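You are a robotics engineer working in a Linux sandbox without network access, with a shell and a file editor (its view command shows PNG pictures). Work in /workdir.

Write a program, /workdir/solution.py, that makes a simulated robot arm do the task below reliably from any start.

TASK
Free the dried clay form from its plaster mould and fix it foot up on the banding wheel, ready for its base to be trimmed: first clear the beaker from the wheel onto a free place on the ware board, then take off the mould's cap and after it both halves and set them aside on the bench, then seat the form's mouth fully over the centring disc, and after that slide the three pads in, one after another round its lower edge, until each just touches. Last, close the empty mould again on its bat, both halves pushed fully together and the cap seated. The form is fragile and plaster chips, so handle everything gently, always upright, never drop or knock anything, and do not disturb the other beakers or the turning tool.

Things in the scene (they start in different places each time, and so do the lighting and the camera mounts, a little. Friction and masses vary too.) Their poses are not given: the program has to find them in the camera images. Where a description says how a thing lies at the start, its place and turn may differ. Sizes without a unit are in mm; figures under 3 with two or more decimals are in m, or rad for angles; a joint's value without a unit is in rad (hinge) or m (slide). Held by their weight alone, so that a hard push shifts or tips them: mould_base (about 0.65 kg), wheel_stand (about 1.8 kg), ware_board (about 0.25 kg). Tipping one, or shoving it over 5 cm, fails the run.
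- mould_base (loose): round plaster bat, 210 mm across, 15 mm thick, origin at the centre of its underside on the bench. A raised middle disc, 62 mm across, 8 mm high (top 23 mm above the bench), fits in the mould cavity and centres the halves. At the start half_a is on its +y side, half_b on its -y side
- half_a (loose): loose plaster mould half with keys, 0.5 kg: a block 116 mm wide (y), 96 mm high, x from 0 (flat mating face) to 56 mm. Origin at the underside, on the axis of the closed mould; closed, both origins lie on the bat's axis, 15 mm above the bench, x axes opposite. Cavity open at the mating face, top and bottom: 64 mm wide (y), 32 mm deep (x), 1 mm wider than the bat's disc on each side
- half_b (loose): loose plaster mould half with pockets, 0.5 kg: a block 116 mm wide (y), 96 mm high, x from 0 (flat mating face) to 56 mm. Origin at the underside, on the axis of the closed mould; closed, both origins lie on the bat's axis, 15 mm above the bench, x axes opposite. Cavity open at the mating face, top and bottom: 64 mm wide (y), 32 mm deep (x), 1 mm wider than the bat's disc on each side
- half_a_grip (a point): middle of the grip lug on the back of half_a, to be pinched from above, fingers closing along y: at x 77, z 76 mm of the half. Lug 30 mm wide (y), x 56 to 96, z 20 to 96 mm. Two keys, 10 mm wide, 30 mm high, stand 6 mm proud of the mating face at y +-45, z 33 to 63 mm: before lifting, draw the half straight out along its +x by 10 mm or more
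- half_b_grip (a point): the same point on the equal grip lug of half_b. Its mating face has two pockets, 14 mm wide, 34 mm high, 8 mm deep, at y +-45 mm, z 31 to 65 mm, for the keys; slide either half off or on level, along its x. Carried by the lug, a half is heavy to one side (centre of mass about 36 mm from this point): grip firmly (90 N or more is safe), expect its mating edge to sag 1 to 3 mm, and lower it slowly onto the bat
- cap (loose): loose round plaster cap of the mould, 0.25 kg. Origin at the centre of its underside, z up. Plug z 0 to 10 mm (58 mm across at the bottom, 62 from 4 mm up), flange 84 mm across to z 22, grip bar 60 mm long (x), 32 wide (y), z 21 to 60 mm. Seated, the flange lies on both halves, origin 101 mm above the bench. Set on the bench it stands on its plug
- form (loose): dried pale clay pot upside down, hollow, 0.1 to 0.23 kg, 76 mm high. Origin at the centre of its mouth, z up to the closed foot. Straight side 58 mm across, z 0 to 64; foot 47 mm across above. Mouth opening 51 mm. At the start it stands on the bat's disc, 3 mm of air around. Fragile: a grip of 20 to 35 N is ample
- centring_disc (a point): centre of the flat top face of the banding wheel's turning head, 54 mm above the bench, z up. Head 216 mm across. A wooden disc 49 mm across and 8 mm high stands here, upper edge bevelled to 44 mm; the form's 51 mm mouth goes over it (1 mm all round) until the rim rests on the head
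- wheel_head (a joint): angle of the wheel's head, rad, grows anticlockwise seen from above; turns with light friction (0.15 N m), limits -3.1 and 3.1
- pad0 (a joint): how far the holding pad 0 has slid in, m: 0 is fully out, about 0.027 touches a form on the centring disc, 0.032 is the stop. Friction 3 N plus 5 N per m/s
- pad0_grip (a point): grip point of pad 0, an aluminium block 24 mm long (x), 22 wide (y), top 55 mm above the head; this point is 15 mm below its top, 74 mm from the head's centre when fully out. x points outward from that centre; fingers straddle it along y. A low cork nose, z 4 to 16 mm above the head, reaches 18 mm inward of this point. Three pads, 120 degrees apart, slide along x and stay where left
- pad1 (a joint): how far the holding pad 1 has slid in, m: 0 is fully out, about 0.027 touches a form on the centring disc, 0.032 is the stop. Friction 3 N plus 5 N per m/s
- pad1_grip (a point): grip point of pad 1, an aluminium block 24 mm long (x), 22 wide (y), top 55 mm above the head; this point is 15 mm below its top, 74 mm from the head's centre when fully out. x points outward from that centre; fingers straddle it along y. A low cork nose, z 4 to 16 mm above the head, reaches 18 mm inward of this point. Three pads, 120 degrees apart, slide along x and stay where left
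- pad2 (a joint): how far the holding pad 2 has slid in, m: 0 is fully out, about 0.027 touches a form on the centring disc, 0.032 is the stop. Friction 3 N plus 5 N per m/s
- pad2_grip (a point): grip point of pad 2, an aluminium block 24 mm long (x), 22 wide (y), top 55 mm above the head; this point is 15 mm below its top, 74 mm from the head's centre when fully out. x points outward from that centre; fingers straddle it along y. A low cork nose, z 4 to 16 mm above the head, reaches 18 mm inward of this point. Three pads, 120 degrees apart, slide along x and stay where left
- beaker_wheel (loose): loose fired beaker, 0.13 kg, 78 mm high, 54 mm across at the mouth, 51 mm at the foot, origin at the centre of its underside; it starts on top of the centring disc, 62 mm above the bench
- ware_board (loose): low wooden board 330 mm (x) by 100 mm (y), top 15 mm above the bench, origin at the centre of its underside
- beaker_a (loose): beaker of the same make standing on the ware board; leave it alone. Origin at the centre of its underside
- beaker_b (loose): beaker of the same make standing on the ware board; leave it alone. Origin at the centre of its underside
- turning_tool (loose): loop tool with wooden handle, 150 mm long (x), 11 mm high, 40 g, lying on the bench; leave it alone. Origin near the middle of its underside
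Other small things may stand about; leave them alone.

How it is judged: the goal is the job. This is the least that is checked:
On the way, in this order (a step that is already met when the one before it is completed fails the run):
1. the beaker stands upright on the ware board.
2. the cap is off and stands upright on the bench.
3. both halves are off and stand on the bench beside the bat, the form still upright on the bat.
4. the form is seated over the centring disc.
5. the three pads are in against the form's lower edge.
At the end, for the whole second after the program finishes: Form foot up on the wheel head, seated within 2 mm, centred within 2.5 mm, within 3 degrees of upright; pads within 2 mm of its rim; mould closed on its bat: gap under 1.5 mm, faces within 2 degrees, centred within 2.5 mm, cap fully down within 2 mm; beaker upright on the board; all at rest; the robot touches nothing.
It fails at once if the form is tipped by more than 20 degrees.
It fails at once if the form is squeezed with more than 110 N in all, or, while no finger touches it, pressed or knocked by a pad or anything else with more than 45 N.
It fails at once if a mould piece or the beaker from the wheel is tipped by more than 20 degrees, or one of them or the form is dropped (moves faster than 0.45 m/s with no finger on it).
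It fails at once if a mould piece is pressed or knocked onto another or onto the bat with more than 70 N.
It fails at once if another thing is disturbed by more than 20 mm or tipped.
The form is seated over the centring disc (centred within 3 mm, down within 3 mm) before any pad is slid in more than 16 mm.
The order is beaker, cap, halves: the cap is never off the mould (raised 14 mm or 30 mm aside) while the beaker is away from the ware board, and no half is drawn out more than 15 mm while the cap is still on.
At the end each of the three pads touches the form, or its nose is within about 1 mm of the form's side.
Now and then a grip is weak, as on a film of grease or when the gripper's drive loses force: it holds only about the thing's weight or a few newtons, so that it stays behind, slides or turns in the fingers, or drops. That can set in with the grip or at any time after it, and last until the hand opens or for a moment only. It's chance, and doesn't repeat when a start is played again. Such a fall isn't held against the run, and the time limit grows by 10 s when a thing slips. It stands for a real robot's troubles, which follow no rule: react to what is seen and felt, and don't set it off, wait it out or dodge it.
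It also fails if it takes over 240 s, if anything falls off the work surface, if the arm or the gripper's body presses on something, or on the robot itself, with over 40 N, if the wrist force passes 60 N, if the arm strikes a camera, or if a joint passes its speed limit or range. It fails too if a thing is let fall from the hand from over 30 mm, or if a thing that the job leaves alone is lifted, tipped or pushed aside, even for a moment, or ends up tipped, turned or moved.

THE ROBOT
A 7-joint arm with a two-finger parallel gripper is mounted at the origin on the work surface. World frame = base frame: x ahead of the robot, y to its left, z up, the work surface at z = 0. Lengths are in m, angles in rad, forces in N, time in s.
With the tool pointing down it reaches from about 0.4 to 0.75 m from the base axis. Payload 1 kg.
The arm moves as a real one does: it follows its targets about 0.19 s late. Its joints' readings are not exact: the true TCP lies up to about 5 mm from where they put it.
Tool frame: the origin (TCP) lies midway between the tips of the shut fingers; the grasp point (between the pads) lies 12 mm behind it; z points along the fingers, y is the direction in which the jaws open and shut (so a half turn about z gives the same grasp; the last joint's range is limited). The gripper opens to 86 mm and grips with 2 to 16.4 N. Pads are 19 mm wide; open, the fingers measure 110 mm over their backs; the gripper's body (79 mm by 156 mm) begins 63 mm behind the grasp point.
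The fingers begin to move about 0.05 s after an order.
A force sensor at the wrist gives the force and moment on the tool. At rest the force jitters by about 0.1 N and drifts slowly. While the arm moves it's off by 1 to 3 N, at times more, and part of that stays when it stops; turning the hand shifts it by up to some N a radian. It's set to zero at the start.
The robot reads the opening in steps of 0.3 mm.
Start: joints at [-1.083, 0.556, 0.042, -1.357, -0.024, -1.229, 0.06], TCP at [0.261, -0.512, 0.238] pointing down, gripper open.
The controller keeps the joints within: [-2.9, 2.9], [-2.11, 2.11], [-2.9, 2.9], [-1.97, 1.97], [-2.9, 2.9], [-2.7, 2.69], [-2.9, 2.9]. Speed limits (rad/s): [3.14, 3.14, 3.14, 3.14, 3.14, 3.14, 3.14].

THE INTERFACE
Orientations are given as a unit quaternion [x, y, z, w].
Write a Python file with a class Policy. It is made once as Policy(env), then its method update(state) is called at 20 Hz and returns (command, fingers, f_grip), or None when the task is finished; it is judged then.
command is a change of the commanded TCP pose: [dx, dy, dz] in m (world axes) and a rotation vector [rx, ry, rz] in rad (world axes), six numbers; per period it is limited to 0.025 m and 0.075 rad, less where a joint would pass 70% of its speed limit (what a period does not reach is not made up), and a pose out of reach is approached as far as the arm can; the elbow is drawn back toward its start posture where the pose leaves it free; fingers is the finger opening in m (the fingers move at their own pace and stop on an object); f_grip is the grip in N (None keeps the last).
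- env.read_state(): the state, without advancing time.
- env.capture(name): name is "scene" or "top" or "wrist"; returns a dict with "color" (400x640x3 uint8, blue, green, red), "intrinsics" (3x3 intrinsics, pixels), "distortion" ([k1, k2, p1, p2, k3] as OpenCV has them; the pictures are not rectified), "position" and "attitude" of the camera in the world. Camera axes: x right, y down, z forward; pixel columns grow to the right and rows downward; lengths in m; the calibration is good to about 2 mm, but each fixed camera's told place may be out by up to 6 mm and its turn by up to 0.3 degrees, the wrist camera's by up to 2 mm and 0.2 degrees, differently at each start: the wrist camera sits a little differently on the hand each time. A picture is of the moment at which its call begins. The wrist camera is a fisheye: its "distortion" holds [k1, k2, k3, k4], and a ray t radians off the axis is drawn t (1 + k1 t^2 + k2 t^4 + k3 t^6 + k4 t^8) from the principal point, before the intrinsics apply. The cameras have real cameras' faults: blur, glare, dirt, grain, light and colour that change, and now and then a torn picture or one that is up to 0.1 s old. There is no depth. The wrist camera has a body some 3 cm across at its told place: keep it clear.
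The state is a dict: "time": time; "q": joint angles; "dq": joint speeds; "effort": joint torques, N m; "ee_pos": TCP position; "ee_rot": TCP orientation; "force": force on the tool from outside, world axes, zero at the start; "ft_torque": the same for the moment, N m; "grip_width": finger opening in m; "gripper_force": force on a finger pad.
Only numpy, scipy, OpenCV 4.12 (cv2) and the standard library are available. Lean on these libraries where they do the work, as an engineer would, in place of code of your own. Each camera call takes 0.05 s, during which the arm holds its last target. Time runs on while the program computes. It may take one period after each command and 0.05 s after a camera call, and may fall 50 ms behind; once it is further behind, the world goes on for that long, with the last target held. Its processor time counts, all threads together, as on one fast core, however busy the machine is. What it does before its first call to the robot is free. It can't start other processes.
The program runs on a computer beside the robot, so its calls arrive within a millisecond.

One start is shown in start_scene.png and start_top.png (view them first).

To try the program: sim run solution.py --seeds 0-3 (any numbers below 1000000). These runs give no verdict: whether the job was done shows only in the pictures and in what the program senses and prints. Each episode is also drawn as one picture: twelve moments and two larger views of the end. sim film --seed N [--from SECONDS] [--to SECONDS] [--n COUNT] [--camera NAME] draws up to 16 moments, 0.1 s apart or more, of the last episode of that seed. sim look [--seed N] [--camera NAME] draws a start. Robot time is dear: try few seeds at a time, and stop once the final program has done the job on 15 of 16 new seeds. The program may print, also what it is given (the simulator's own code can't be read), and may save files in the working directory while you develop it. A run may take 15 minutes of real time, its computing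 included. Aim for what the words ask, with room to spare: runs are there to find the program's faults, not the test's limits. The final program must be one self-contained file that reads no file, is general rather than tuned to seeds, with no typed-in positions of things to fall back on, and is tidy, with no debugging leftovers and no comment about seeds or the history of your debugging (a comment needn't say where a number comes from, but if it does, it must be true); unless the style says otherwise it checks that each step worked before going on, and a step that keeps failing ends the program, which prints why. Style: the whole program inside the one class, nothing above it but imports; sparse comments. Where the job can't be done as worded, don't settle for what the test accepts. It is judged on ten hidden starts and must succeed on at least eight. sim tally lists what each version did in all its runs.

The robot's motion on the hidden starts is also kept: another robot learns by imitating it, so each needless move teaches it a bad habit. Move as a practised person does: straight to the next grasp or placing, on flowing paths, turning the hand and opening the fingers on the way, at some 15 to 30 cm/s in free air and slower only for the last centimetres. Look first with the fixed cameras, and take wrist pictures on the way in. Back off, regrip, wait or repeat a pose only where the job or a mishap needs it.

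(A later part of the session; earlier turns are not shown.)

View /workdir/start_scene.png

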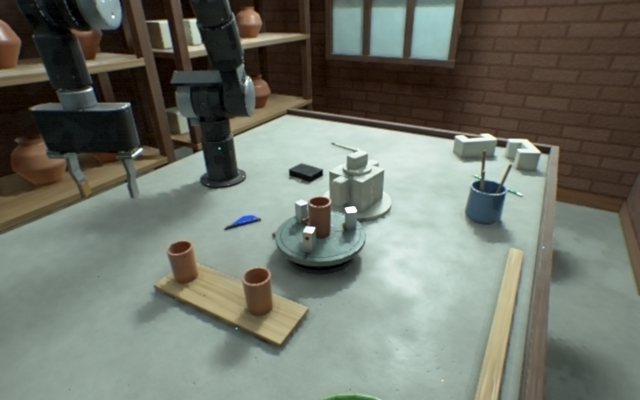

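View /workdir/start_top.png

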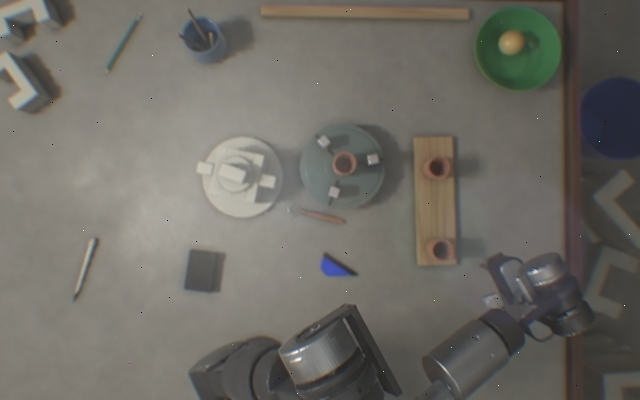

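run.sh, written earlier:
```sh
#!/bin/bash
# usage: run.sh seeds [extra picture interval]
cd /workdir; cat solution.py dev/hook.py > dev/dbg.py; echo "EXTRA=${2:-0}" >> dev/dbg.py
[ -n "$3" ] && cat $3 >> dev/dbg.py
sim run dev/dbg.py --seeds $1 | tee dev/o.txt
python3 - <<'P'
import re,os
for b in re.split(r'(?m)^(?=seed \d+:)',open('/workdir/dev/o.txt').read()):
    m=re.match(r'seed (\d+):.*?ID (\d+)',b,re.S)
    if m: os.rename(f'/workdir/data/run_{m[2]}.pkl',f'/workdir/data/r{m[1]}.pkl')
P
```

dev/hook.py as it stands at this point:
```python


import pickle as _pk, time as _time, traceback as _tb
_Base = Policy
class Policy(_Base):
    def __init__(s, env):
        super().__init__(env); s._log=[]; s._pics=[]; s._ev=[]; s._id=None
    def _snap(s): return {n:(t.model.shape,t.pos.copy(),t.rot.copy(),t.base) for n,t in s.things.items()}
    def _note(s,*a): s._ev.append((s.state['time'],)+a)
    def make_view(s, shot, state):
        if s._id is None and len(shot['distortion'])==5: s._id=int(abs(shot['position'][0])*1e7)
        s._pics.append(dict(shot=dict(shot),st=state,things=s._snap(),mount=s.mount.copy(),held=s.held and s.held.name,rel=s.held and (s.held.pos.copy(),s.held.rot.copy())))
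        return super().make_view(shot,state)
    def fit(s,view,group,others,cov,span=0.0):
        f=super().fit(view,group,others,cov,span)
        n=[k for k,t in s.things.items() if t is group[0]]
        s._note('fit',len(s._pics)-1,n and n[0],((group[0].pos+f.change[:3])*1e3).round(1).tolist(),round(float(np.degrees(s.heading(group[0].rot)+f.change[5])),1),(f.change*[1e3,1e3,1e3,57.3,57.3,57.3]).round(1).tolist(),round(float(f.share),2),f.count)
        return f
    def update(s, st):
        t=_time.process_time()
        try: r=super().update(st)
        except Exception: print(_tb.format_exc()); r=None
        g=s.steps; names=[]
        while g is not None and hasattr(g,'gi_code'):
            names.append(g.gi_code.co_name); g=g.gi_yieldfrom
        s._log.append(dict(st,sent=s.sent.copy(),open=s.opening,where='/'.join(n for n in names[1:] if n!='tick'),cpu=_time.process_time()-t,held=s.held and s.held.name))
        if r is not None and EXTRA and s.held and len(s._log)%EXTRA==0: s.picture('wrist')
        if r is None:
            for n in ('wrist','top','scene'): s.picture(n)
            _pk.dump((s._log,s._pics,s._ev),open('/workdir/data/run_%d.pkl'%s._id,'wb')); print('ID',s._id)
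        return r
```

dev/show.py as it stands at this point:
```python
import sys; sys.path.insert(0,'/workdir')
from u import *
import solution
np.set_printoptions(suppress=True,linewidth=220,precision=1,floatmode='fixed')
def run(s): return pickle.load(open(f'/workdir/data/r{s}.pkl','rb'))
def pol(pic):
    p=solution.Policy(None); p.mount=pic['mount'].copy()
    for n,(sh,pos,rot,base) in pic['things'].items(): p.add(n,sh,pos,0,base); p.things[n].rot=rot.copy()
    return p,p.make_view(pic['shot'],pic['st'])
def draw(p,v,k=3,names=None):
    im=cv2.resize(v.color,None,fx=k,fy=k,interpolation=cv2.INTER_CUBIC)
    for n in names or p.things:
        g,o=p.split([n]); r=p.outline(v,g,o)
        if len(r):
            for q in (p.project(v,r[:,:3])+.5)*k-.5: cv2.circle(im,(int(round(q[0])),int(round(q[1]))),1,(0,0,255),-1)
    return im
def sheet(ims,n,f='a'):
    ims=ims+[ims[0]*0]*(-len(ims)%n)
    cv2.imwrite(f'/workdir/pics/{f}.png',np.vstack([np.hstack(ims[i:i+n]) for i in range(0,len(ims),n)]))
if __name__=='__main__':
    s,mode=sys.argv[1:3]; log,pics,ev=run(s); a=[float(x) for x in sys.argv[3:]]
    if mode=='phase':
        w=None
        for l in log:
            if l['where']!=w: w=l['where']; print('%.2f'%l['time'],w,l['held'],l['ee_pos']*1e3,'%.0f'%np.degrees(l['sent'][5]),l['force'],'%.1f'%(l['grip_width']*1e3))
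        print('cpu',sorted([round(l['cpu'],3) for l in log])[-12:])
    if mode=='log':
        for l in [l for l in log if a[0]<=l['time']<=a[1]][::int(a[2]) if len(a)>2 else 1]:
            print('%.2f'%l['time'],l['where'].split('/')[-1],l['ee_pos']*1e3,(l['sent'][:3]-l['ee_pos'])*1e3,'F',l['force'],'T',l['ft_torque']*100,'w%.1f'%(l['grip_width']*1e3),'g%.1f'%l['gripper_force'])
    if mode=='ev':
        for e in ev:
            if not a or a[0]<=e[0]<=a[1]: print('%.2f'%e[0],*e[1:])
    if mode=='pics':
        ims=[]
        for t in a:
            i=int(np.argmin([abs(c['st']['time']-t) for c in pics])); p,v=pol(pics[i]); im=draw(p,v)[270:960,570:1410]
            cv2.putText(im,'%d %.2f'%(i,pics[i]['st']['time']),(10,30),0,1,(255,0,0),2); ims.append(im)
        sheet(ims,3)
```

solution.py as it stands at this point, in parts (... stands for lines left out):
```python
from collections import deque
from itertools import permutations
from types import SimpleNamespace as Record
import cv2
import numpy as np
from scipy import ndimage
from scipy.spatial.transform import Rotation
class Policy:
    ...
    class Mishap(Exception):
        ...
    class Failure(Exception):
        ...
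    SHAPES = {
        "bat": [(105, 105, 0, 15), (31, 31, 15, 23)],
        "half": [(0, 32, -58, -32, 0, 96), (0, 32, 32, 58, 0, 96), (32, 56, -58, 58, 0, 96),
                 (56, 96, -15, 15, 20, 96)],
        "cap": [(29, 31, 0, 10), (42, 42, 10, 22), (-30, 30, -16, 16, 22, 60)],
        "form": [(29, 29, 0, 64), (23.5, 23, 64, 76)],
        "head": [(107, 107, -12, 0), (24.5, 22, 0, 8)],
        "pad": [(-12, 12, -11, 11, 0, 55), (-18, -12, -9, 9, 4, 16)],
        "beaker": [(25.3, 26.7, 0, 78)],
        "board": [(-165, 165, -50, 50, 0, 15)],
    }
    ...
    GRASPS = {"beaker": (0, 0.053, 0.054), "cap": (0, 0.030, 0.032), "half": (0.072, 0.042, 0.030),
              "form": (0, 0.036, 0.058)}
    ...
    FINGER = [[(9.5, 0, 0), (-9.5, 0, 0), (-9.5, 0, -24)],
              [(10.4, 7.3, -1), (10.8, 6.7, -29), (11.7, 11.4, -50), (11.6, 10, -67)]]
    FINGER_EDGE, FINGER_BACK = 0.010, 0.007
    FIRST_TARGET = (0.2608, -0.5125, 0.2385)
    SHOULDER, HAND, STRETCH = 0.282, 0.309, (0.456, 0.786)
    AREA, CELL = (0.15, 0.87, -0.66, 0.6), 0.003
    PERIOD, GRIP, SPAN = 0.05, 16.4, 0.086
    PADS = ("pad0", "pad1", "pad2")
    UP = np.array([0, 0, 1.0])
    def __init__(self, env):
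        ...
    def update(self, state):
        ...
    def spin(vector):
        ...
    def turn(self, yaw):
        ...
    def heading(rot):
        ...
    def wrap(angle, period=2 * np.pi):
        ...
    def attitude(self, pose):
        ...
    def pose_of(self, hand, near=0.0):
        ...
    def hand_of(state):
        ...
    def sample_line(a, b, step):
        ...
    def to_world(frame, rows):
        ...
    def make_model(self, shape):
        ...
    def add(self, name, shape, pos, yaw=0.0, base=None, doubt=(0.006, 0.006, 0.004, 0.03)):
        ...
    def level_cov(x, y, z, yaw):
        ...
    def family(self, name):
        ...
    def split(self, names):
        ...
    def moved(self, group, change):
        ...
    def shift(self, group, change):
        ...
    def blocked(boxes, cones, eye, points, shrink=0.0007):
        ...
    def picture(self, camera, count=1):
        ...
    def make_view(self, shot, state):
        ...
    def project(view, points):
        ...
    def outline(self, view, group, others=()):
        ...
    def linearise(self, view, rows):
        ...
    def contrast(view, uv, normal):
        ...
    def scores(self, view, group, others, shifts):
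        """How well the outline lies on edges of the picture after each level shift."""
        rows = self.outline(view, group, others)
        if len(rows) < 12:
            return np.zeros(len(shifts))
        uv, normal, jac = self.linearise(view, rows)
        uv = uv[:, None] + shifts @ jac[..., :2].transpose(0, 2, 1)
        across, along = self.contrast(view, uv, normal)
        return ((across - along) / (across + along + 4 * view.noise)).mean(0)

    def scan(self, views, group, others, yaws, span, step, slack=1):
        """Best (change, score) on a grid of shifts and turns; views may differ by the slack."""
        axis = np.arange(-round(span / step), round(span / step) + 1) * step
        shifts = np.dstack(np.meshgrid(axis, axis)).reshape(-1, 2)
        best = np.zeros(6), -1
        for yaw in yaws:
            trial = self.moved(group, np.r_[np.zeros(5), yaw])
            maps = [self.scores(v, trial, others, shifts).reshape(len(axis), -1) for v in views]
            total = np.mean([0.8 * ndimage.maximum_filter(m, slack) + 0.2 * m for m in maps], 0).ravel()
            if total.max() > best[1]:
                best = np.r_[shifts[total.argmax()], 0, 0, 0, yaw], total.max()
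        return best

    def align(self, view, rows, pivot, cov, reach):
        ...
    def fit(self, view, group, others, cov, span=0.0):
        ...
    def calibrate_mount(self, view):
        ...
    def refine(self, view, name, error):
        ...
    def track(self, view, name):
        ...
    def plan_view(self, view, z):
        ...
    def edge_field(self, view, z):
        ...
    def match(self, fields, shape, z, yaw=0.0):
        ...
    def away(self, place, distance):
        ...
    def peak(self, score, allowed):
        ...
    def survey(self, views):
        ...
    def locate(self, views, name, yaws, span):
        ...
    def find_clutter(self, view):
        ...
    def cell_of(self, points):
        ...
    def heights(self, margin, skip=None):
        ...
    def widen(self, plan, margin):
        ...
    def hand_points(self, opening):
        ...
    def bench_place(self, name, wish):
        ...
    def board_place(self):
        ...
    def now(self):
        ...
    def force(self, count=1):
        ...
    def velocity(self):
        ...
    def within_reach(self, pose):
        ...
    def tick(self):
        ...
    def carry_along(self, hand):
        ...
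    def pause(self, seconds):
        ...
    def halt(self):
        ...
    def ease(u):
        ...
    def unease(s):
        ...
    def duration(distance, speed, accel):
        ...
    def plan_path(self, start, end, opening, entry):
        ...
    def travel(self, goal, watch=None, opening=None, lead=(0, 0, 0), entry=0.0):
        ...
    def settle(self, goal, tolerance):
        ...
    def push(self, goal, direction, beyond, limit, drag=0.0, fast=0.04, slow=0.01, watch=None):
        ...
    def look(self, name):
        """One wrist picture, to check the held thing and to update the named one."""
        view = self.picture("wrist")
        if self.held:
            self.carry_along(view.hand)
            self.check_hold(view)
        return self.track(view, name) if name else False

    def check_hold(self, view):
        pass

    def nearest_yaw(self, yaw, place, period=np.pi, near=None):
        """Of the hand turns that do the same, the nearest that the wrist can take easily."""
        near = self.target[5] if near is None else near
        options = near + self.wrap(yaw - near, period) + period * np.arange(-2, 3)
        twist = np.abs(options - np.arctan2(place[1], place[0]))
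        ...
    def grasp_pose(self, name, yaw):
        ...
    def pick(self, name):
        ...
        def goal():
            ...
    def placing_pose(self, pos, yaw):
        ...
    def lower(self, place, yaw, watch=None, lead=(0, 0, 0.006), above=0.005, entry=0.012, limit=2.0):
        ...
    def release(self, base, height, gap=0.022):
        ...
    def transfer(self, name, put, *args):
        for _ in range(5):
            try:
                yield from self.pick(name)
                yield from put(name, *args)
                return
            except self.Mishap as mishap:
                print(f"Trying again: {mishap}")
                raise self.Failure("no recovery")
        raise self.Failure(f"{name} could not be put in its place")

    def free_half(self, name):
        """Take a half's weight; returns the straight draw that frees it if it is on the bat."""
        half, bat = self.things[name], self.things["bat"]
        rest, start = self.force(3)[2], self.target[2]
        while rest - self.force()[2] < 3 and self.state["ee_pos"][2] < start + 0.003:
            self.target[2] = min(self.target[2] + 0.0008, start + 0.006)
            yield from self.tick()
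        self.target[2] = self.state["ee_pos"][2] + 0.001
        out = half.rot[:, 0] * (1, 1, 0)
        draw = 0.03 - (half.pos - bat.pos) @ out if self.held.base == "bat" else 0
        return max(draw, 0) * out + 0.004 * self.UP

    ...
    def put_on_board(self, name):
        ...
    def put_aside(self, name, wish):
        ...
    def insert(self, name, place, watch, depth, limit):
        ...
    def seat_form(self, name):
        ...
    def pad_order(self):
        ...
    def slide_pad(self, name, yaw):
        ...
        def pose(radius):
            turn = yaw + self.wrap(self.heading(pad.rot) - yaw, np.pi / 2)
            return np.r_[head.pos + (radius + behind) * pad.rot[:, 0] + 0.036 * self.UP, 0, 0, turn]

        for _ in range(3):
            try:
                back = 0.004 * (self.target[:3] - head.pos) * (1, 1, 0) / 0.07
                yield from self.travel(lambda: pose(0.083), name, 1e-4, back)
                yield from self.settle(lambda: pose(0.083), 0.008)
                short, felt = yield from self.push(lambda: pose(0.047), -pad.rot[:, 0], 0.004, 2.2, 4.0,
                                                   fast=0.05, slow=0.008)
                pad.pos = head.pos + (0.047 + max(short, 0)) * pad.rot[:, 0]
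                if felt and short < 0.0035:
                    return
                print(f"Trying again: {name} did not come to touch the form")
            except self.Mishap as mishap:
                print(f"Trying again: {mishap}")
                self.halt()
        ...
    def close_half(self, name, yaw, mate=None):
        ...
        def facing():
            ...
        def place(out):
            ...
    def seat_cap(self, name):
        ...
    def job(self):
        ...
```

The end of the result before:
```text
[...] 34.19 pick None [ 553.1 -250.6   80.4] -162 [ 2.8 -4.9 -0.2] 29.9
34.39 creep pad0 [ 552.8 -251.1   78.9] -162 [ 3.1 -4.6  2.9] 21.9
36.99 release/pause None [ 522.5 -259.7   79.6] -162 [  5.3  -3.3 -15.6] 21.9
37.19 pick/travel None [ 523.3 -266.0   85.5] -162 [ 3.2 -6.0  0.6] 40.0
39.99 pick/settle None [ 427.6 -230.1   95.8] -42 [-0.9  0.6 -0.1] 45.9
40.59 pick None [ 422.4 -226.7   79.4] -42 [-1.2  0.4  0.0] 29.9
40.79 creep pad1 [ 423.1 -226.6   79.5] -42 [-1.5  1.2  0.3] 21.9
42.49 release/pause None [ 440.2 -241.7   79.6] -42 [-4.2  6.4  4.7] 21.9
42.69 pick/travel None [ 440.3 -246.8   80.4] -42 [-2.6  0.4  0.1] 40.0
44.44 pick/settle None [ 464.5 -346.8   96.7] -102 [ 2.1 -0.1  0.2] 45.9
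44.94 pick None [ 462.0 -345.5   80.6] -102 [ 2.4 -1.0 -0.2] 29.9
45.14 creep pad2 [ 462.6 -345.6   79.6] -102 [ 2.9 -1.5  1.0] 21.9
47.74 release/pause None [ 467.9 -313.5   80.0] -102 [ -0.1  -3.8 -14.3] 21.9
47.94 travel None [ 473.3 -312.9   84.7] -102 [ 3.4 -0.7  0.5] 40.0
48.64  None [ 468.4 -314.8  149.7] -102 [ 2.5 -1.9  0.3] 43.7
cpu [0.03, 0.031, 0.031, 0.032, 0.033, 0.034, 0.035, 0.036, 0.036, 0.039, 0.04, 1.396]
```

```bash
cd /workdir; ls -la data/run_*; rm data/run_*; sim film --seed 0 --from 57 --to 62 --n 16; df -h /workdir | tail -1
```

View /workdir/pics/film_23_0.png

```text
-rw-r--r-- 1 agent agent 67108864 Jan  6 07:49 data/run_4089861.pkl
picture: /workdir/pics/part_0_0.png
/dev/vda        252G  2.4G   79G   3% /
```

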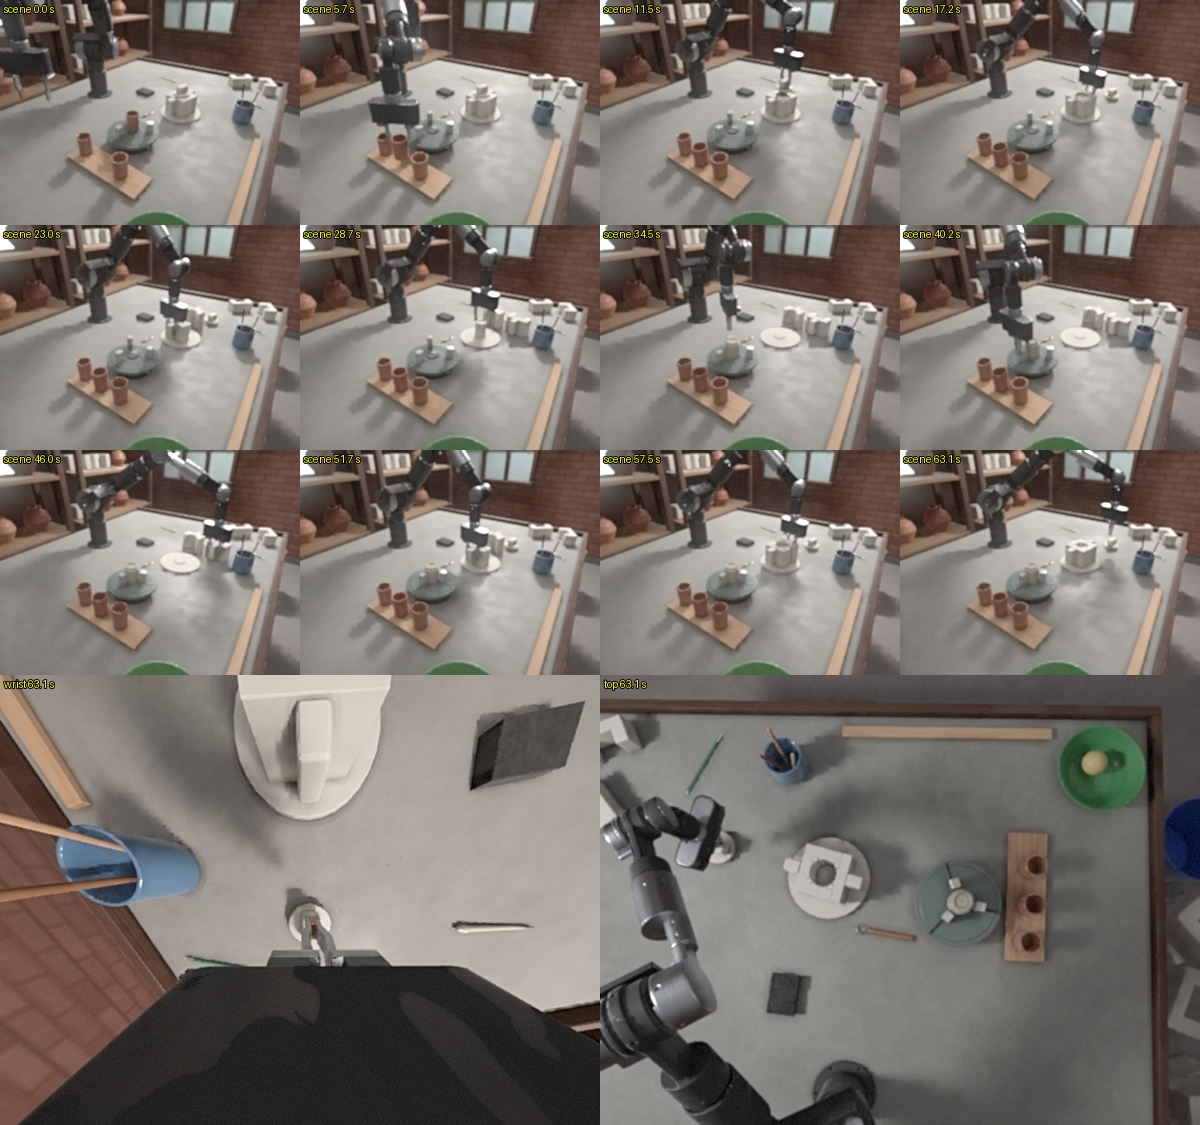

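```bash
cd /workdir; python3 - <<'E'
s=open('solution.py').read()
def rep(a,b):
    global s
    assert s.count(a)==1,(a,s.count(a)); s=s.replace(a,b)
rep("after each level shift","after each shift")
rep("shifts @ jac[..., :2].transpose(0, 2, 1)","shifts @ jac.transpose(0, 2, 1)")
rep("shifts = np.dstack(np.meshgrid(axis, axis)).reshape(-1, 2)","shifts = np.stack(np.meshgrid(axis, axis, 0), -1).reshape(-1, 3)")
rep("np.r_[shifts[total.argmax()], 0, 0, 0, yaw]","np.r_[shifts[total.argmax()], 0, 0, yaw]")
rep('''    def check_hold(self, view):
        pass
''','''    def slip_in_view(self, view):
        """The slide and turn between the pads that best explains the picture, and by how much."""
        group, others = self.split([self.held.name])
        thing, (across, axis, down) = group[0], view.hand.rot.T
        swing = np.r_[np.cross(axis, thing.pos - view.hand.pos + 0.012 * down), axis]
        modes = np.array([np.r_[0.001 * across, 0, 0, 0], np.r_[0.002 * down, 0, 0, 0], 0.03 * swing])
        cov = modes.T @ modes + np.diag(np.square([3e-4] * 3 + [0.004] * 3))
        still = self.fit(view, group, others, cov / 4)
        slides = np.outer(np.arange(0, 0.03, 0.0015), down)
        starts = []
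        for angle in (-0.24, -0.12, 0, 0.12, 0.24):
            scores = self.scores(view, self.moved(group, angle * swing), others, slides)
            starts.append((scores.max(), angle * swing + np.r_[slides[scores.argmax()], 0, 0, 0]))
        start = max(starts, key=lambda s: s[0])[1]
        slid = self.fit(view, self.moved(group, start), others, cov)
        return start + slid.change, slid.share, still

    def check_hold(self, view):
        change, share, still = self.slip_in_view(view)
''')
rep('''                print(f"Trying again: {mishap}")
                raise self.Failure("no recovery")
''','''                print(f"Trying again: {mishap}")
                yield from self.recover(name)
''')
rep('''    def free_half(self, name):''','''    def recover(self, name):
        """After a mishap: put the thing down if it is still held, then draw back and find it."""
        self.halt()
        thing = self.things[name]
        if self.held:
            if self.force(2)[2] - self.force(20)[2] < 2:
                plan = self.heights(0, name)
                drop = thing.pos[2] - plan[self.cell_of(thing.pos)].clip(None, thing.pos[2])
                end = self.target - drop * np.eye(6)[2]
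                try:
                    yield from self.push(lambda: end, -self.UP, 0.01, 1.5, fast=0.03)
                except self.Mishap as mishap:
                    print(f"While putting down: {mishap}")
            self.held = None
        self.opening = min(self.GRASPS[thing.model.shape][2] + 0.028, self.SPAN)
        yield from self.pause(0.3)
        for _ in range(3):
            end = np.r_[self.target[:2], max(self.target[2] + 0.02, thing.pos[2] + 0.12), 0, 0, self.target[5]]
            yield from self.travel(lambda: end)
            yield from self.settle(lambda: end, 0.002)
            if self.find(name):
                return
        raise self.Failure(f"{name} is not to be found standing near where it was lost")

    def find(self, name):
        """Search the wrist view for a lost thing, on whatever may have stopped its fall."""
        view = self.picture("wrist", 3)
        group, others = self.split([name])
        thing, floor = group[0], self.things["bat"].pos[2]
        plan, last, yaw = self.heights(0, name), thing.pos.copy(), self.heading(thing.rot)
        foot = thing.model.edges[thing.model.edges[:, 2] < 0.001, :3] @ self.turn(yaw).T
        yaws = np.arange(-4, 5) * 0.1 if len(thing.model.boxes) else [0]
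        trials = []
        for offset in np.mgrid[-2:3, -2:3, 0:1].reshape(3, -1).T * 0.024:
            levels = plan[self.cell_of(last + offset + foot)]
            levels = np.where(levels > 0, levels, floor).round(3)
            for level in {np.median(levels), levels.max(), min(last[2], levels.max() - 0.01).clip(floor)}:
                if level < last[2] + 0.012:
                    trial = [Record(model=thing.model, pos=np.r_[(last + offset)[:2], level], rot=self.turn(yaw))]
                    change, score = self.scan([view], trial, others, yaws, 0.012, 0.002)
                    trials.append((score, self.moved(trial, change)))
        found = []
        for _, trial in sorted(trials, key=lambda t: -t[0])[:6]:
            for tilt in (0.003, 0.003, 0.1, 0.1):
                fit = self.fit(view, trial, others, np.diag(np.square([0.003] * 3 + [tilt, tilt, 0.1])))
                trial = self.moved(trial, fit.change)
                found.append((fit.share * (fit.count > 40) - 0.06 * (tilt > 0.01), trial[0]))
        share, best = max(found, key=lambda f: f[0], default=(0, None))
        if share < 0.42:
            return False
        thing.pos, thing.rot, thing.base, thing.seen = best.pos, best.rot, None, None
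        thing.cov = self.level_cov(0.002, 0.002, 0.002, 0.03)
        return True

    def free_half(self, name):''')
rep('''        draw = 0.03 - (half.pos - bat.pos) @ out if self.held.base == "bat" else 0
        return max(draw, 0) * out + 0.004 * self.UP''','''        offset = (half.pos - bat.pos) * (1, 1, 0)
        draw = 0.03 - offset @ out if np.linalg.norm(offset) < 0.03 else 0
        return draw * out + 0.004 * self.UP''')
open('solution.py','w').write(s)
h=open('dev/hook.py').read()
h=h.replace('''            _pk.dump((s._log''','''            for k in range(0,len(s._pics),60): _pk.dump([c['shot'].pop('color') for c in s._pics[k:k+60]],open('/workdir/data/run_%d.pkl.%d'%(s._id,k//60),'wb'))
            _pk.dump((s._log''')
h=h.replace("    def update(s, st):","""    def slip_in_view(s,view):
        s._quiet=True; r=super().slip_in_view(view); s._quiet=False
        B=np.kron(np.eye(2),view.hand.rot).T; k=np.array([1e3]*3+[57.3]*3)
        s._note('hold',len(s._pics)-1,s.held.name,(B@r[0]*k).round(1).tolist(),round(float(r[1]),2),'still',(B@r[2].change*k).round(1).tolist(),round(float(r[2].share),2),r[2].count)
        return r
    def push(s,*a,**k):
        r=yield from super().push(*a,**k); s._note('push',s.held and s.held.name,round(r[0]*1e3,1),bool(r[1])); return r
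    _quiet=False
    def update(s, st):""").replace("        n=[k for k,t","        if s._quiet: return f\n        n=[k for k,t")
h=h.replace("'/'.join(n for n in names[1:] if n!='tick')","'/'.join(dict.fromkeys(n for n in names[1:] if n not in('tick','transfer')))")
open('dev/hook.py','w').write(h)
r=open('dev/run.sh').read()
r=r.replace("    if m: os.rename(f'/workdir/data/run_{m[2]}.pkl',f'/workdir/data/r{m[1]}.pkl')","""    if m:
        import glob
        for f in glob.glob(f'/workdir/data/r{m[1]}.pkl*'): os.remove(f)
        for f in glob.glob(f'/workdir/data/run_{m[2]}.pkl*'): os.rename(f,f.replace(f'run_{m[2]}',f'r{m[1]}'))""")
open('dev/run.sh','w').write(r)
h=open('dev/show.py').read()
h=h.replace("def run(s): return pickle.load(open(f'/workdir/data/r{s}.pkl','rb'))","""def run(s,images=True):
    log,pics,ev=pickle.load(open(f'/workdir/data/r{s}.pkl','rb'))
    if images:
        for k in range(0,len(pics),60):
            for c,im in zip(pics[k:],pickle.load(open(f'/workdir/data/r{s}.pkl.{k//60}','rb'))): c['shot']['color']=im
    return log,pics,ev""").replace("log,pics,ev=run(s);","log,pics,ev=run(s,mode=='pics');")
h=h.replace("    if mode=='ev':","""    if mode in('hold','push'):
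        for e in ev:
            if e[1]==mode and (not a or a[0]<=e[0]<=a[1]): print('%.2f'%e[0],*e[2:])
    if mode=='ev':""")
open('dev/show.py','w').write(h)
E
dev/run.sh 1-2; cd dev; python3 show.py 1 phase;python3 show.py 1 push; python3 show.py 2 push; python3 show.py 1 hold
```

```text
seed 1: ran (67.09 s, 0.74 s of it while the program computed)
  peaks (forces smoothed over 0.04 s; joint_speed as a share of its limit): {'wrist_N': 8.53, 'joint_speed': 0.49}
  printed:
    ID 4083456
seed 2: ran (69.6 s, 0.65 s of it while the program computed)
  peaks (forces smoothed over 0.04 s; joint_speed as a share of its limit): {'wrist_N': 8.86, 'joint_speed': 0.35}
  printed:
    ID 4061646
seed 1 drawn, picture: /workdir/pics/film_25_1.png
seed 2 drawn, picture: /workdir/pics/film_25_2.png
2 run
0.00  None [ 260.2 -508.8  235.5] -63 [0.0 0.0 0.0] 85.6
1.11 pick/travel None [ 260.2 -508.7  235.5] -63 [-0.1  0.3  0.1] 85.6
3.16 pick None [ 509.0 -274.8  120.5] -63 [ 0.6 -0.0 -0.3] 77.9
3.21 pick/settle None [ 509.5 -274.6  117.8] -63 [ 0.7 -0.0 -0.7] 77.9
3.46 pick None [ 507.6 -275.3  113.9] -63 [-0.0  0.1  0.3] 66.2
3.71 put_on_board/lower/travel beaker [ 507.0 -274.5  113.3] -63 [ 0.6  0.3 -0.4] 52.1
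5.56 put_on_board/lower/push beaker [ 436.7 -478.9   79.6] -63 [ 0.8  0.1 -1.4] 52.1
6.31 put_on_board/release/pause None [ 436.9 -481.6   66.5] -63 [0.3 1.1 4.4] 52.1
6.51 pick/travel None [ 436.9 -481.6   65.1] -63 [ 0.5  0.1 -0.2] 70.2
10.31 pick None [592.3 175.4 137.9] -89 [-0.1 -0.6 -0.2] 56.1
10.36 pick/settle None [591.4 175.5 134.3] -89 [-0.6 -0.4 -0.3] 56.1
10.61 pick None [591.0 175.7 129.8] -89 [-0.6 -0.1 -0.1] 44.0
10.86 put_aside/lower/travel cap [590.5 176.2 129.2] -89 [-0.8 -0.4  1.1] 32.0
13.46 put_aside/lower/push cap [521.2 465.7  39.7] -89 [-0.9 -0.4 -2.3] 32.0
14.06 put_aside/release/pause None [518.8 465.3  28.4] -89 [-1.0 -0.7  1.7] 32.0
14.26 pick/travel None [518.5 466.6  27.3] -89 [-1.0 -0.4  0.3] 49.9
16.31 pick None [573.5 244.0  62.7] -77 [-0.3  0.2 -0.5] 53.9
16.36 pick/settle None [573.8 243.7  60.0] -77 [-0.6 -0.2 -0.3] 53.9
16.56 pick None [574.2 244.2  56.2] -77 [-0.4 -0.1 -0.2] 42.5
16.81 put_aside/free_half half_a [573.7 244.8  55.8] -77 [-0.8 -0.1  1.1] 29.9
17.31 put_aside/lower/travel half_a [573.0 244.6  55.9] -77 [ 3.3  0.4 -3.5] 29.9
19.46 put_aside/lower/push half_a [468.1 390.0  50.6] -77 [ 0.0 -0.4 -5.5] 29.9
20.06 put_aside/release/pause None [467.1 391.0  40.9] -77 [-0.7  0.0 -2.2] 29.9
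20.26 pick/travel None [468.3 391.1  41.0] -77 [-0.5 -0.4 -0.1] 48.0
22.86 pick None [606.2 106.8  63.5] -77 [0.1 0.2 0.3] 53.9
22.91 pick/settle None [606.2 107.1  60.6] -77 [ 0.1  0.1 -0.1] 53.9
23.11 pick None [606.2 106.0  56.4] -77 [-0.6  0.1 -0.0] 42.5
23.36 put_aside/free_half half_b [605.8 104.9  56.0] -77 [-1.0  0.3  1.2] 29.9
23.86 put_aside/lower/travel half_b [605.2 104.9  56.0] -77 [ 1.6  0.1 -2.2] 29.9
25.76 put_aside/lower/push half_b [633.8 -35.7  49.6] -77 [-0.3 -0.1 -6.1] 29.9
26.41 put_aside/release/pause None [634.1 -37.3  41.0] -77 [-0.9 -0.6 -1.4] 29.9
26.61 pick/travel None [634.9 -37.1  40.4] -77 [-0.8  0.1 -0.3] 48.0
28.71 pick None [589.1 175.5  63.9] -77 [-0.6 -0.4 -0.3] 81.9
28.76 pick/settle None [588.9 175.6  61.1] -77 [-0.4 -0.2 -0.1] 81.9
28.86 pick None [589.1 175.8  58.8] -77 [-0.3 -0.0  0.2] 73.0
29.06 seat_form/insert/lower/travel form [589.0 175.8  58.1] -77 [-0.5  0.0  0.7] 58.5
32.41 seat_form/insert/lower/push form [ 510.0 -275.3  108.1] -77 [-0.3  0.3 -2.2] 58.5
33.51 seat_form/release/pause None [ 508.9 -275.8   88.9] -77 [-1.6  0.5  3.9] 58.5
33.71 slide_pad/travel None [ 509.0 -275.1   87.2] -77 [-0.5  0.6 -0.1] 76.7
35.31 slide_pad/push None [ 409.8 -292.3   95.8] -81 [-0.3 -0.3 -0.3] 0.6
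36.76 slide_pad/travel None [ 443.4 -286.8   88.5] -81 [-5.6 -3.0  3.3] 0.6
38.46 slide_pad/settle None [ 577.7 -353.7   96.4] -51 [ 0.3  1.1 -0.3] 0.6
38.51 slide_pad/push None [ 578.9 -354.0   94.2] -51 [ 0.8  0.5 -0.0] 0.6
40.01 slide_pad/travel None [ 553.4 -329.3   88.6] -51 [ 2.7 -4.7  0.2] 0.6
41.71 slide_pad/settle None [ 545.5 -179.2   98.0] -20 [ 0.8  2.5 -0.4] 0.6
41.76 slide_pad/push None [ 544.9 -180.4   94.8] -20 [1.0 1.6 0.3] 0.6
42.96 pick/travel None [ 531.1 -211.7   87.6] -20 [ 1.6  7.3 -1.6] 0.3
45.01 pick None [634.9 -34.0  48.3] -76 [-0.3 -0.0 -0.9] 53.9
45.06 pick/settle None [634.9 -34.3  45.5] -76 [-0.4 -0.2 -0.3] 53.9
45.31 pick None [634.9 -36.3  41.2] -76 [-0.2 -0.2  0.3] 42.2
45.56 close_half/free_half half_b [634.2 -36.6  39.9] -76 [-1.3  0.1  3.5] 29.9
46.01 close_half/lower/travel half_b [634.2 -36.6  40.0] -76 [ 0.3 -0.6 -2.1] 29.9
47.71 close_half/lower/push half_b [609.1  88.3  64.7] -77 [-0.3 -0.0 -5.7] 29.9
48.36 close_half/release/pause None [609.2  91.2  54.9] -77 [-1.2  0.4 -2.7] 29.9
48.56 close_half/push None [611.0  89.5  55.3] -77 [-0.1 -0.4  0.3] 32.6
50.06 close_half/pause None [604.3 111.9  55.5] -77 [-0.1 -2.8  2.0] 33.0
50.26 pick/travel None [603.5 112.2  54.8] -77 [-0.5 -3.1  0.3] 47.7
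52.86 pick None [466.8 392.6  46.7] -77 [-0.6  0.1  0.2] 53.9
52.91 pick/settle None [466.8 392.8  44.3] -77 [-0.4  0.2  0.1] 53.9
53.21 pick None [466.7 392.9  41.1] -77 [-0.5  0.2  0.3] 42.2
53.46 close_half/free_half half_a [467.0 391.9  40.9] -77 [-0.8 -0.2  1.0] 29.9
53.96 close_half/lower/travel half_a [465.7 390.7  41.1] -77 [ 0.7  0.7 -3.2] 29.9
55.86 close_half/lower/push half_a [569.1 263.5  66.0] -77 [-0.6 -0.2 -5.2] 29.9
56.46 close_half/release/pause None [569.3 261.3  56.0] -77 [-0.9 -0.5 -2.8] 29.9
56.66 close_half/push None [570.7 261.3  56.5] -77 [-0.2 -0.2  0.1] 32.6
58.11 close_half/pause None [574.0 240.0  56.5] -77 [-2.9  2.9  1.1] 33.0
58.31 pick/travel None [574.9 239.3  56.6] -77 [-1.8  2.1  0.3] 47.7
60.31 pick None [521.5 465.9  37.1] -88 [-0.4 -0.7 -0.2] 56.1
60.36 pick/settle None [520.6 465.9  33.6] -88 [-0.7 -0.1 -0.1] 56.1
60.66 pick None [519.3 465.6  28.3] -88 [-0.9 -0.2  0.1] 44.0
60.91 seat_cap/insert/lower/travel cap [518.9 465.6  27.7] -88 [-0.6 -0.7  0.9] 32.0
63.31 seat_cap/insert/lower/push cap [589.0 177.6 152.5] -88 [-0.2 -0.7 -2.4] 32.0
64.66 seat_cap/release/pause None [589.6 176.3 128.5] -88 [-1.9 -0.3  2.6] 32.0
64.86 travel None [590.2 176.1 127.8] -88 [-1.2 -0.1  1.0] 49.9
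65.51  None [589.5 175.7 186.0] -88 [-1.2 -0.1  0.1] 53.9
cpu [0.044, 0.046, 0.047, 0.049, 0.049, 0.053, 0.054, 0.056, 0.06, 0.064, 0.071, 1.287]
6.31 beaker -0.8 True
14.06 cap 0.2 True
20.06 half_a 0.0 True
26.41 half_b 0.1 True
33.51 form 0.3 True
36.76 None 0.9 True
40.01 None 0.3 True
42.96 None 2.9 True
48.36 half_b -0.1 True
50.06 None -0.7 False
56.46 half_a 0.2 True
58.11 None 1.0 True
64.66 cap -1.1 True
7.30 beaker -0.9 True
14.50 cap 0.4 True
20.25 half_a 1.0 True
27.45 half_b 0.0 True
35.05 form -1.2 True
38.80 None -3.2 True
41.90 None 1.5 True
45.00 None 1.8 True
51.15 half_b -0.3 True
52.75 None 0.9 True
58.85 half_a 0.2 True
60.70 None -0.3 True
67.25 cap -1.3 True
3.76 7 beaker [3.7, -0.2, -1.8, -0.1, 2.0, -0.0] 0.72 still [3.5, -0.1, -1.5, -0.0, 2.0, -0.0] 0.73 65
4.21 8 beaker [0.7, 0.1, -1.0, -0.0, 0.0, -0.0] 0.73 still [0.7, 0.1, -0.8, 0.0, 0.1, -0.0] 0.72 60
4.66 9 beaker [-7.2, 0.1, 19.1, -0.0, -7.7, -0.0] 0.26 still [-2.4, -0.0, 0.7, -0.0, -1.7, -0.0] 0.17 50
4.96 10 beaker [-11.5, 0.1, 19.5, 0.1, -12.0, 0.0] 0.25 still [1.6, 0.0, -0.2, 0.0, 1.2, 0.0] 0.13 51
5.21 11 beaker [0.1, -0.1, 0.3, -0.1, 0.3, -0.0] 0.71 still [0.1, -0.1, 0.2, -0.0, 0.3, 0.0] 0.71 59
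5.46 12 beaker [-2.0, -0.1, 0.6, -0.1, -0.9, -0.0] 0.59 still [-2.0, -0.0, -0.1, -0.0, -1.3, -0.0] 0.58 54
5.61 13 beaker [0.1, -0.2, 0.3, -0.1, 0.4, 0.0] 0.7 still [0.1, -0.1, 0.3, -0.1, 0.4, 0.0] 0.7 59
10.91 19 cap [-0.8, -0.3, 0.7, 0.1, -0.7, 0.1] 0.76 still [-0.8, -0.1, 0.4, 0.0, -0.8, 0.0] 0.74 77
11.36 20 cap [-0.8, -0.4, 1.2, 0.2, -0.6, 0.2] 0.68 still [-0.7, -0.2, 0.8, 0.0, -0.6, 0.1] 0.67 91
11.81 21 cap [-12.3, -0.5, 15.6, -0.2, -16.4, 0.0] 0.4 still [-0.3, -0.2, 1.1, -0.1, 0.2, -0.0] 0.33 102
12.26 22 cap [-12.4, -0.5, 10.4, -0.3, -16.7, -0.0] 0.44 still [-1.7, -0.1, -0.6, -0.0, -0.5, -0.0] 0.31 102
12.71 23 cap [-9.8, 0.3, 19.7, 0.1, -15.6, -0.0] 0.5 still [-1.1, 0.1, -0.7, 0.0, -1.2, 0.0] 0.35 105
13.16 24 cap [1.9, -1.0, -4.0, -0.0, -0.6, 0.2] 0.64 still [0.2, 0.1, -0.4, -0.1, -1.0, -0.0] 0.57 104
17.36 30 half_a [1.1, 0.2, -1.3, -0.2, 0.9, 0.1] 0.7 still [0.9, 0.1, -1.3, -0.1, 0.8, 0.1] 0.7 110
17.81 31 half_a [2.1, -0.4, -0.6, -0.4, -0.1, -0.3] 0.68 still [2.0, -0.4, -0.6, -0.3, -0.2, -0.1] 0.67 122
18.26 32 half_a [-0.8, 0.2, -0.6, -0.2, -0.4, -0.2] 0.67 still [-0.6, 0.0, -0.7, -0.1, -0.3, -0.1] 0.66 134
18.71 33 half_a [-2.5, 0.3, 7.0, 0.2, -5.1, 0.2] 0.31 still [-2.4, -0.1, 2.4, -0.1, -1.6, 0.0] 0.14 163
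19.16 34 half_a [-0.6, 0.1, -0.8, -0.1, -0.3, 0.1] 0.71 still [-0.5, 0.0, -0.8, -0.0, -0.3, 0.0] 0.71 133
23.91 40 half_b [-2.0, -0.0, 1.5, 0.2, -1.0, -0.4] 0.58 still [-1.3, 0.1, -0.1, -0.1, -1.1, -0.1] 0.56 71
24.36 41 half_b [-6.8, -0.3, -5.1, 0.1, -5.7, -0.3] 0.47 still [-3.5, 0.0, -2.6, -0.1, -1.1, -0.1] 0.5 66
24.81 42 half_b [-7.2, -0.0, -5.4, 0.1, -7.8, -0.1] 0.49 still [-3.7, 0.3, -2.4, 0.0, -1.6, 0.0] 0.5 67
25.26 43 half_b [-14.8, 0.0, -11.3, 0.0, -14.8, 0.1] 0.52 still [0.1, -0.0, 1.1, 0.0, 0.2, 0.0] 0.21 61
29.11 49 form [0.5, 0.1, -0.9, 0.1, 0.3, -0.0] 0.52 still [0.4, 0.1, -0.9, 0.1, 0.2, -0.0] 0.52 103
29.56 50 form [7.5, -0.0, 4.6, -0.1, 8.0, 0.0] 0.48 still [-3.0, -0.2, 1.8, -0.0, -1.4, -0.0] 0.35 86
30.01 51 form [0.2, -0.0, -0.8, 0.2, 0.2, -0.0] 0.65 still [0.2, 0.1, -0.9, 0.1, 0.1, -0.0] 0.64 103
30.46 52 form [0.3, 0.2, -0.6, 0.2, 0.3, -0.0] 0.66 still [0.3, 0.2, -0.7, 0.1, 0.3, -0.0] 0.66 103
30.91 53 form [0.5, -0.0, -1.1, 0.2, 0.4, -0.0] 0.59 still [0.4, 0.1, -0.9, 0.1, 0.4, -0.0] 0.6 105
31.36 54 form [0.4, -0.1, -1.5, 0.1, 0.3, -0.0] 0.63 still [0.4, 0.0, -1.4, 0.1, 0.3, -0.0] 0.62 104
31.61 55 form [0.4, 0.1, -1.4, 0.1, 0.3, -0.0] 0.6 still [0.4, 0.1, -1.2, 0.1, 0.3, -0.0] 0.6 105
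31.86 56 form [-10.6, -0.0, 9.7, -0.0, -12.0, -0.0] 0.26 still [-0.0, 0.2, 0.3, 0.1, -0.6, 0.0] 0.2 101
32.11 57 form [1.0, 0.1, -1.9, 0.1, 0.6, -0.0] 0.62 still [0.9, 0.1, -1.7, 0.1, 0.6, -0.0] 0.62 104
32.46 58 form [0.8, -0.4, -5.1, -0.0, 0.4, -0.0] 0.6 still [0.6, -0.2, -4.5, -0.1, 0.5, 0.0] 0.59 104
32.71 59 form [0.7, 0.0, -2.5, 0.1, 0.4, -0.0] 0.6 still [0.7, 0.1, -2.3, 0.0, 0.4, -0.0] 0.6 104
46.06 76 half_b [-2.0, -0.2, 3.3, 0.2, -0.5, -0.2] 0.62 still [-1.4, -0.0, 1.1, -0.0, -0.7, -0.1] 0.6 74
46.51 77 half_b [-2.1, -0.2, 3.1, 0.2, -0.6, -0.2] 0.62 still [-1.2, 0.1, 0.3, 0.0, -0.8, -0.1] 0.61 73
46.86 78 half_b [-1.2, 0.3, 0.7, 0.1, -0.7, -0.3] 0.64 still [-1.1, 0.1, 0.2, -0.0, -0.8, -0.1] 0.64 74
47.11 79 half_b [7.0, -0.3, 2.5, -0.0, 2.6, -0.4] 0.64 still [-0.6, -0.2, 0.5, -0.1, -0.3, -0.2] 0.34 90
47.36 80 half_b [-0.3, 0.2, 1.6, 0.2, -0.2, -0.4] 0.6 still [-0.4, 0.1, 0.8, 0.0, -0.3, -0.1] 0.59 74
47.61 81 half_b [-0.3, 0.2, 1.3, 0.2, -0.2, -0.4] 0.6 still [-0.2, 0.1, 1.0, 0.0, -0.2, -0.1] 0.6 74
47.76 82 half_b [0.3, 0.2, 9.0, 0.1, 1.5, -0.4] 0.69 still [0.8, 0.2, 3.3, 0.0, 0.6, -0.1] 0.58 82
54.01 89 half_a [-1.7, -1.8, 0.1, -0.4, -0.5, 0.0] 0.67 still [-2.4, -0.7, 1.5, -0.3, -0.9, 0.1] 0.53 131
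54.46 90 half_a [-1.3, -1.1, 3.3, -0.2, -0.5, -0.0] 0.7 still [-1.3, -0.8, 3.3, -0.3, -0.5, 0.1] 0.69 129
54.91 91 half_a [6.0, 0.0, 4.7, 0.2, 7.7, -0.0] 0.25 still [0.3, 0.1, -3.6, 0.1, 0.3, -0.1] 0.22 127
55.16 92 half_a [-12.1, -0.4, 24.5, -0.2, -13.3, -0.1] 0.26 still [-0.1, 0.1, -1.5, 0.1, 0.1, -0.1] 0.13 127
55.41 93 half_a [-0.2, 0.1, -0.5, -0.1, -0.3, 0.1] 0.66 still [-0.2, -0.0, -0.5, -0.1, -0.3, 0.0] 0.66 132
55.66 94 half_a [-0.2, 0.1, -0.5, -0.1, -0.3, 0.1] 0.68 still [-0.2, 0.0, -0.5, -0.1, -0.3, 0.0] 0.68 132
55.91 95 half_a [-0.9, 1.0, -2.5, -0.1, -0.4, -0.0] 0.6 still [-1.0, 0.3, -1.6, 0.0, -0.3, 0.0] 0.53 131
60.96 101 cap [-0.4, -0.2, -0.7, -0.0, -0.6, 0.2] 0.68 still [-0.4, -0.1, -0.4, -0.0, -0.5, 0.1] 0.67 91
61.41 102 cap [-10.7, 0.6, 15.2, 0.1, -15.2, 0.1] 0.46 still [2.2, -0.2, -0.5, -0.1, 3.0, 0.0] 0.43 99
61.86 103 cap [-1.2, -0.4, -0.2, 0.1, -1.0, 0.3] 0.66 still [-1.0, -0.2, -0.1, -0.0, -0.8, 0.1] 0.66 91
62.31 104 cap [-12.6, -0.1, 5.1, -0.1, -17.6, -0.0] 0.32 still [2.4, -0.1, 1.1, -0.1, 3.6, 0.0] 0.24 102
62.56 105 cap [-13.2, 0.1, 3.5, 0.1, -16.8, -0.0] 0.31 still [-1.3, 0.1, 0.6, 0.1, -2.0, 0.0] 0.29 99
62.81 106 cap [-9.2, 0.0, 9.6, -0.1, -12.9, -0.1] 0.27 still [0.7, -0.0, -0.7, -0.0, 0.7, 0.0] 0.27 102
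63.06 107 cap [-4.6, 0.4, -1.7, 0.2, -5.7, 0.4] 0.67 still [-3.0, 0.3, -1.2, 0.1, -1.0, 0.0] 0.68 95
63.36 108 cap [-4.9, -0.0, 14.1, 0.1, -7.6, -0.0] 0.49 still [-1.0, -0.1, -3.2, 0.1, -0.4, 0.1] 0.7 102
63.61 109 cap [-0.9, -0.2, -0.9, 0.1, -0.5, 0.2] 0.7 still [-0.9, -0.1, -0.8, 0.0, -0.5, 0.1] 0.69 91
63.86 110 cap [-1.1, -0.0, -1.2, 0.1, -0.6, 0.3] 0.68 still [-1.0, 0.0, -1.1, 0.1, -0.5, 0.1] 0.68 91
```

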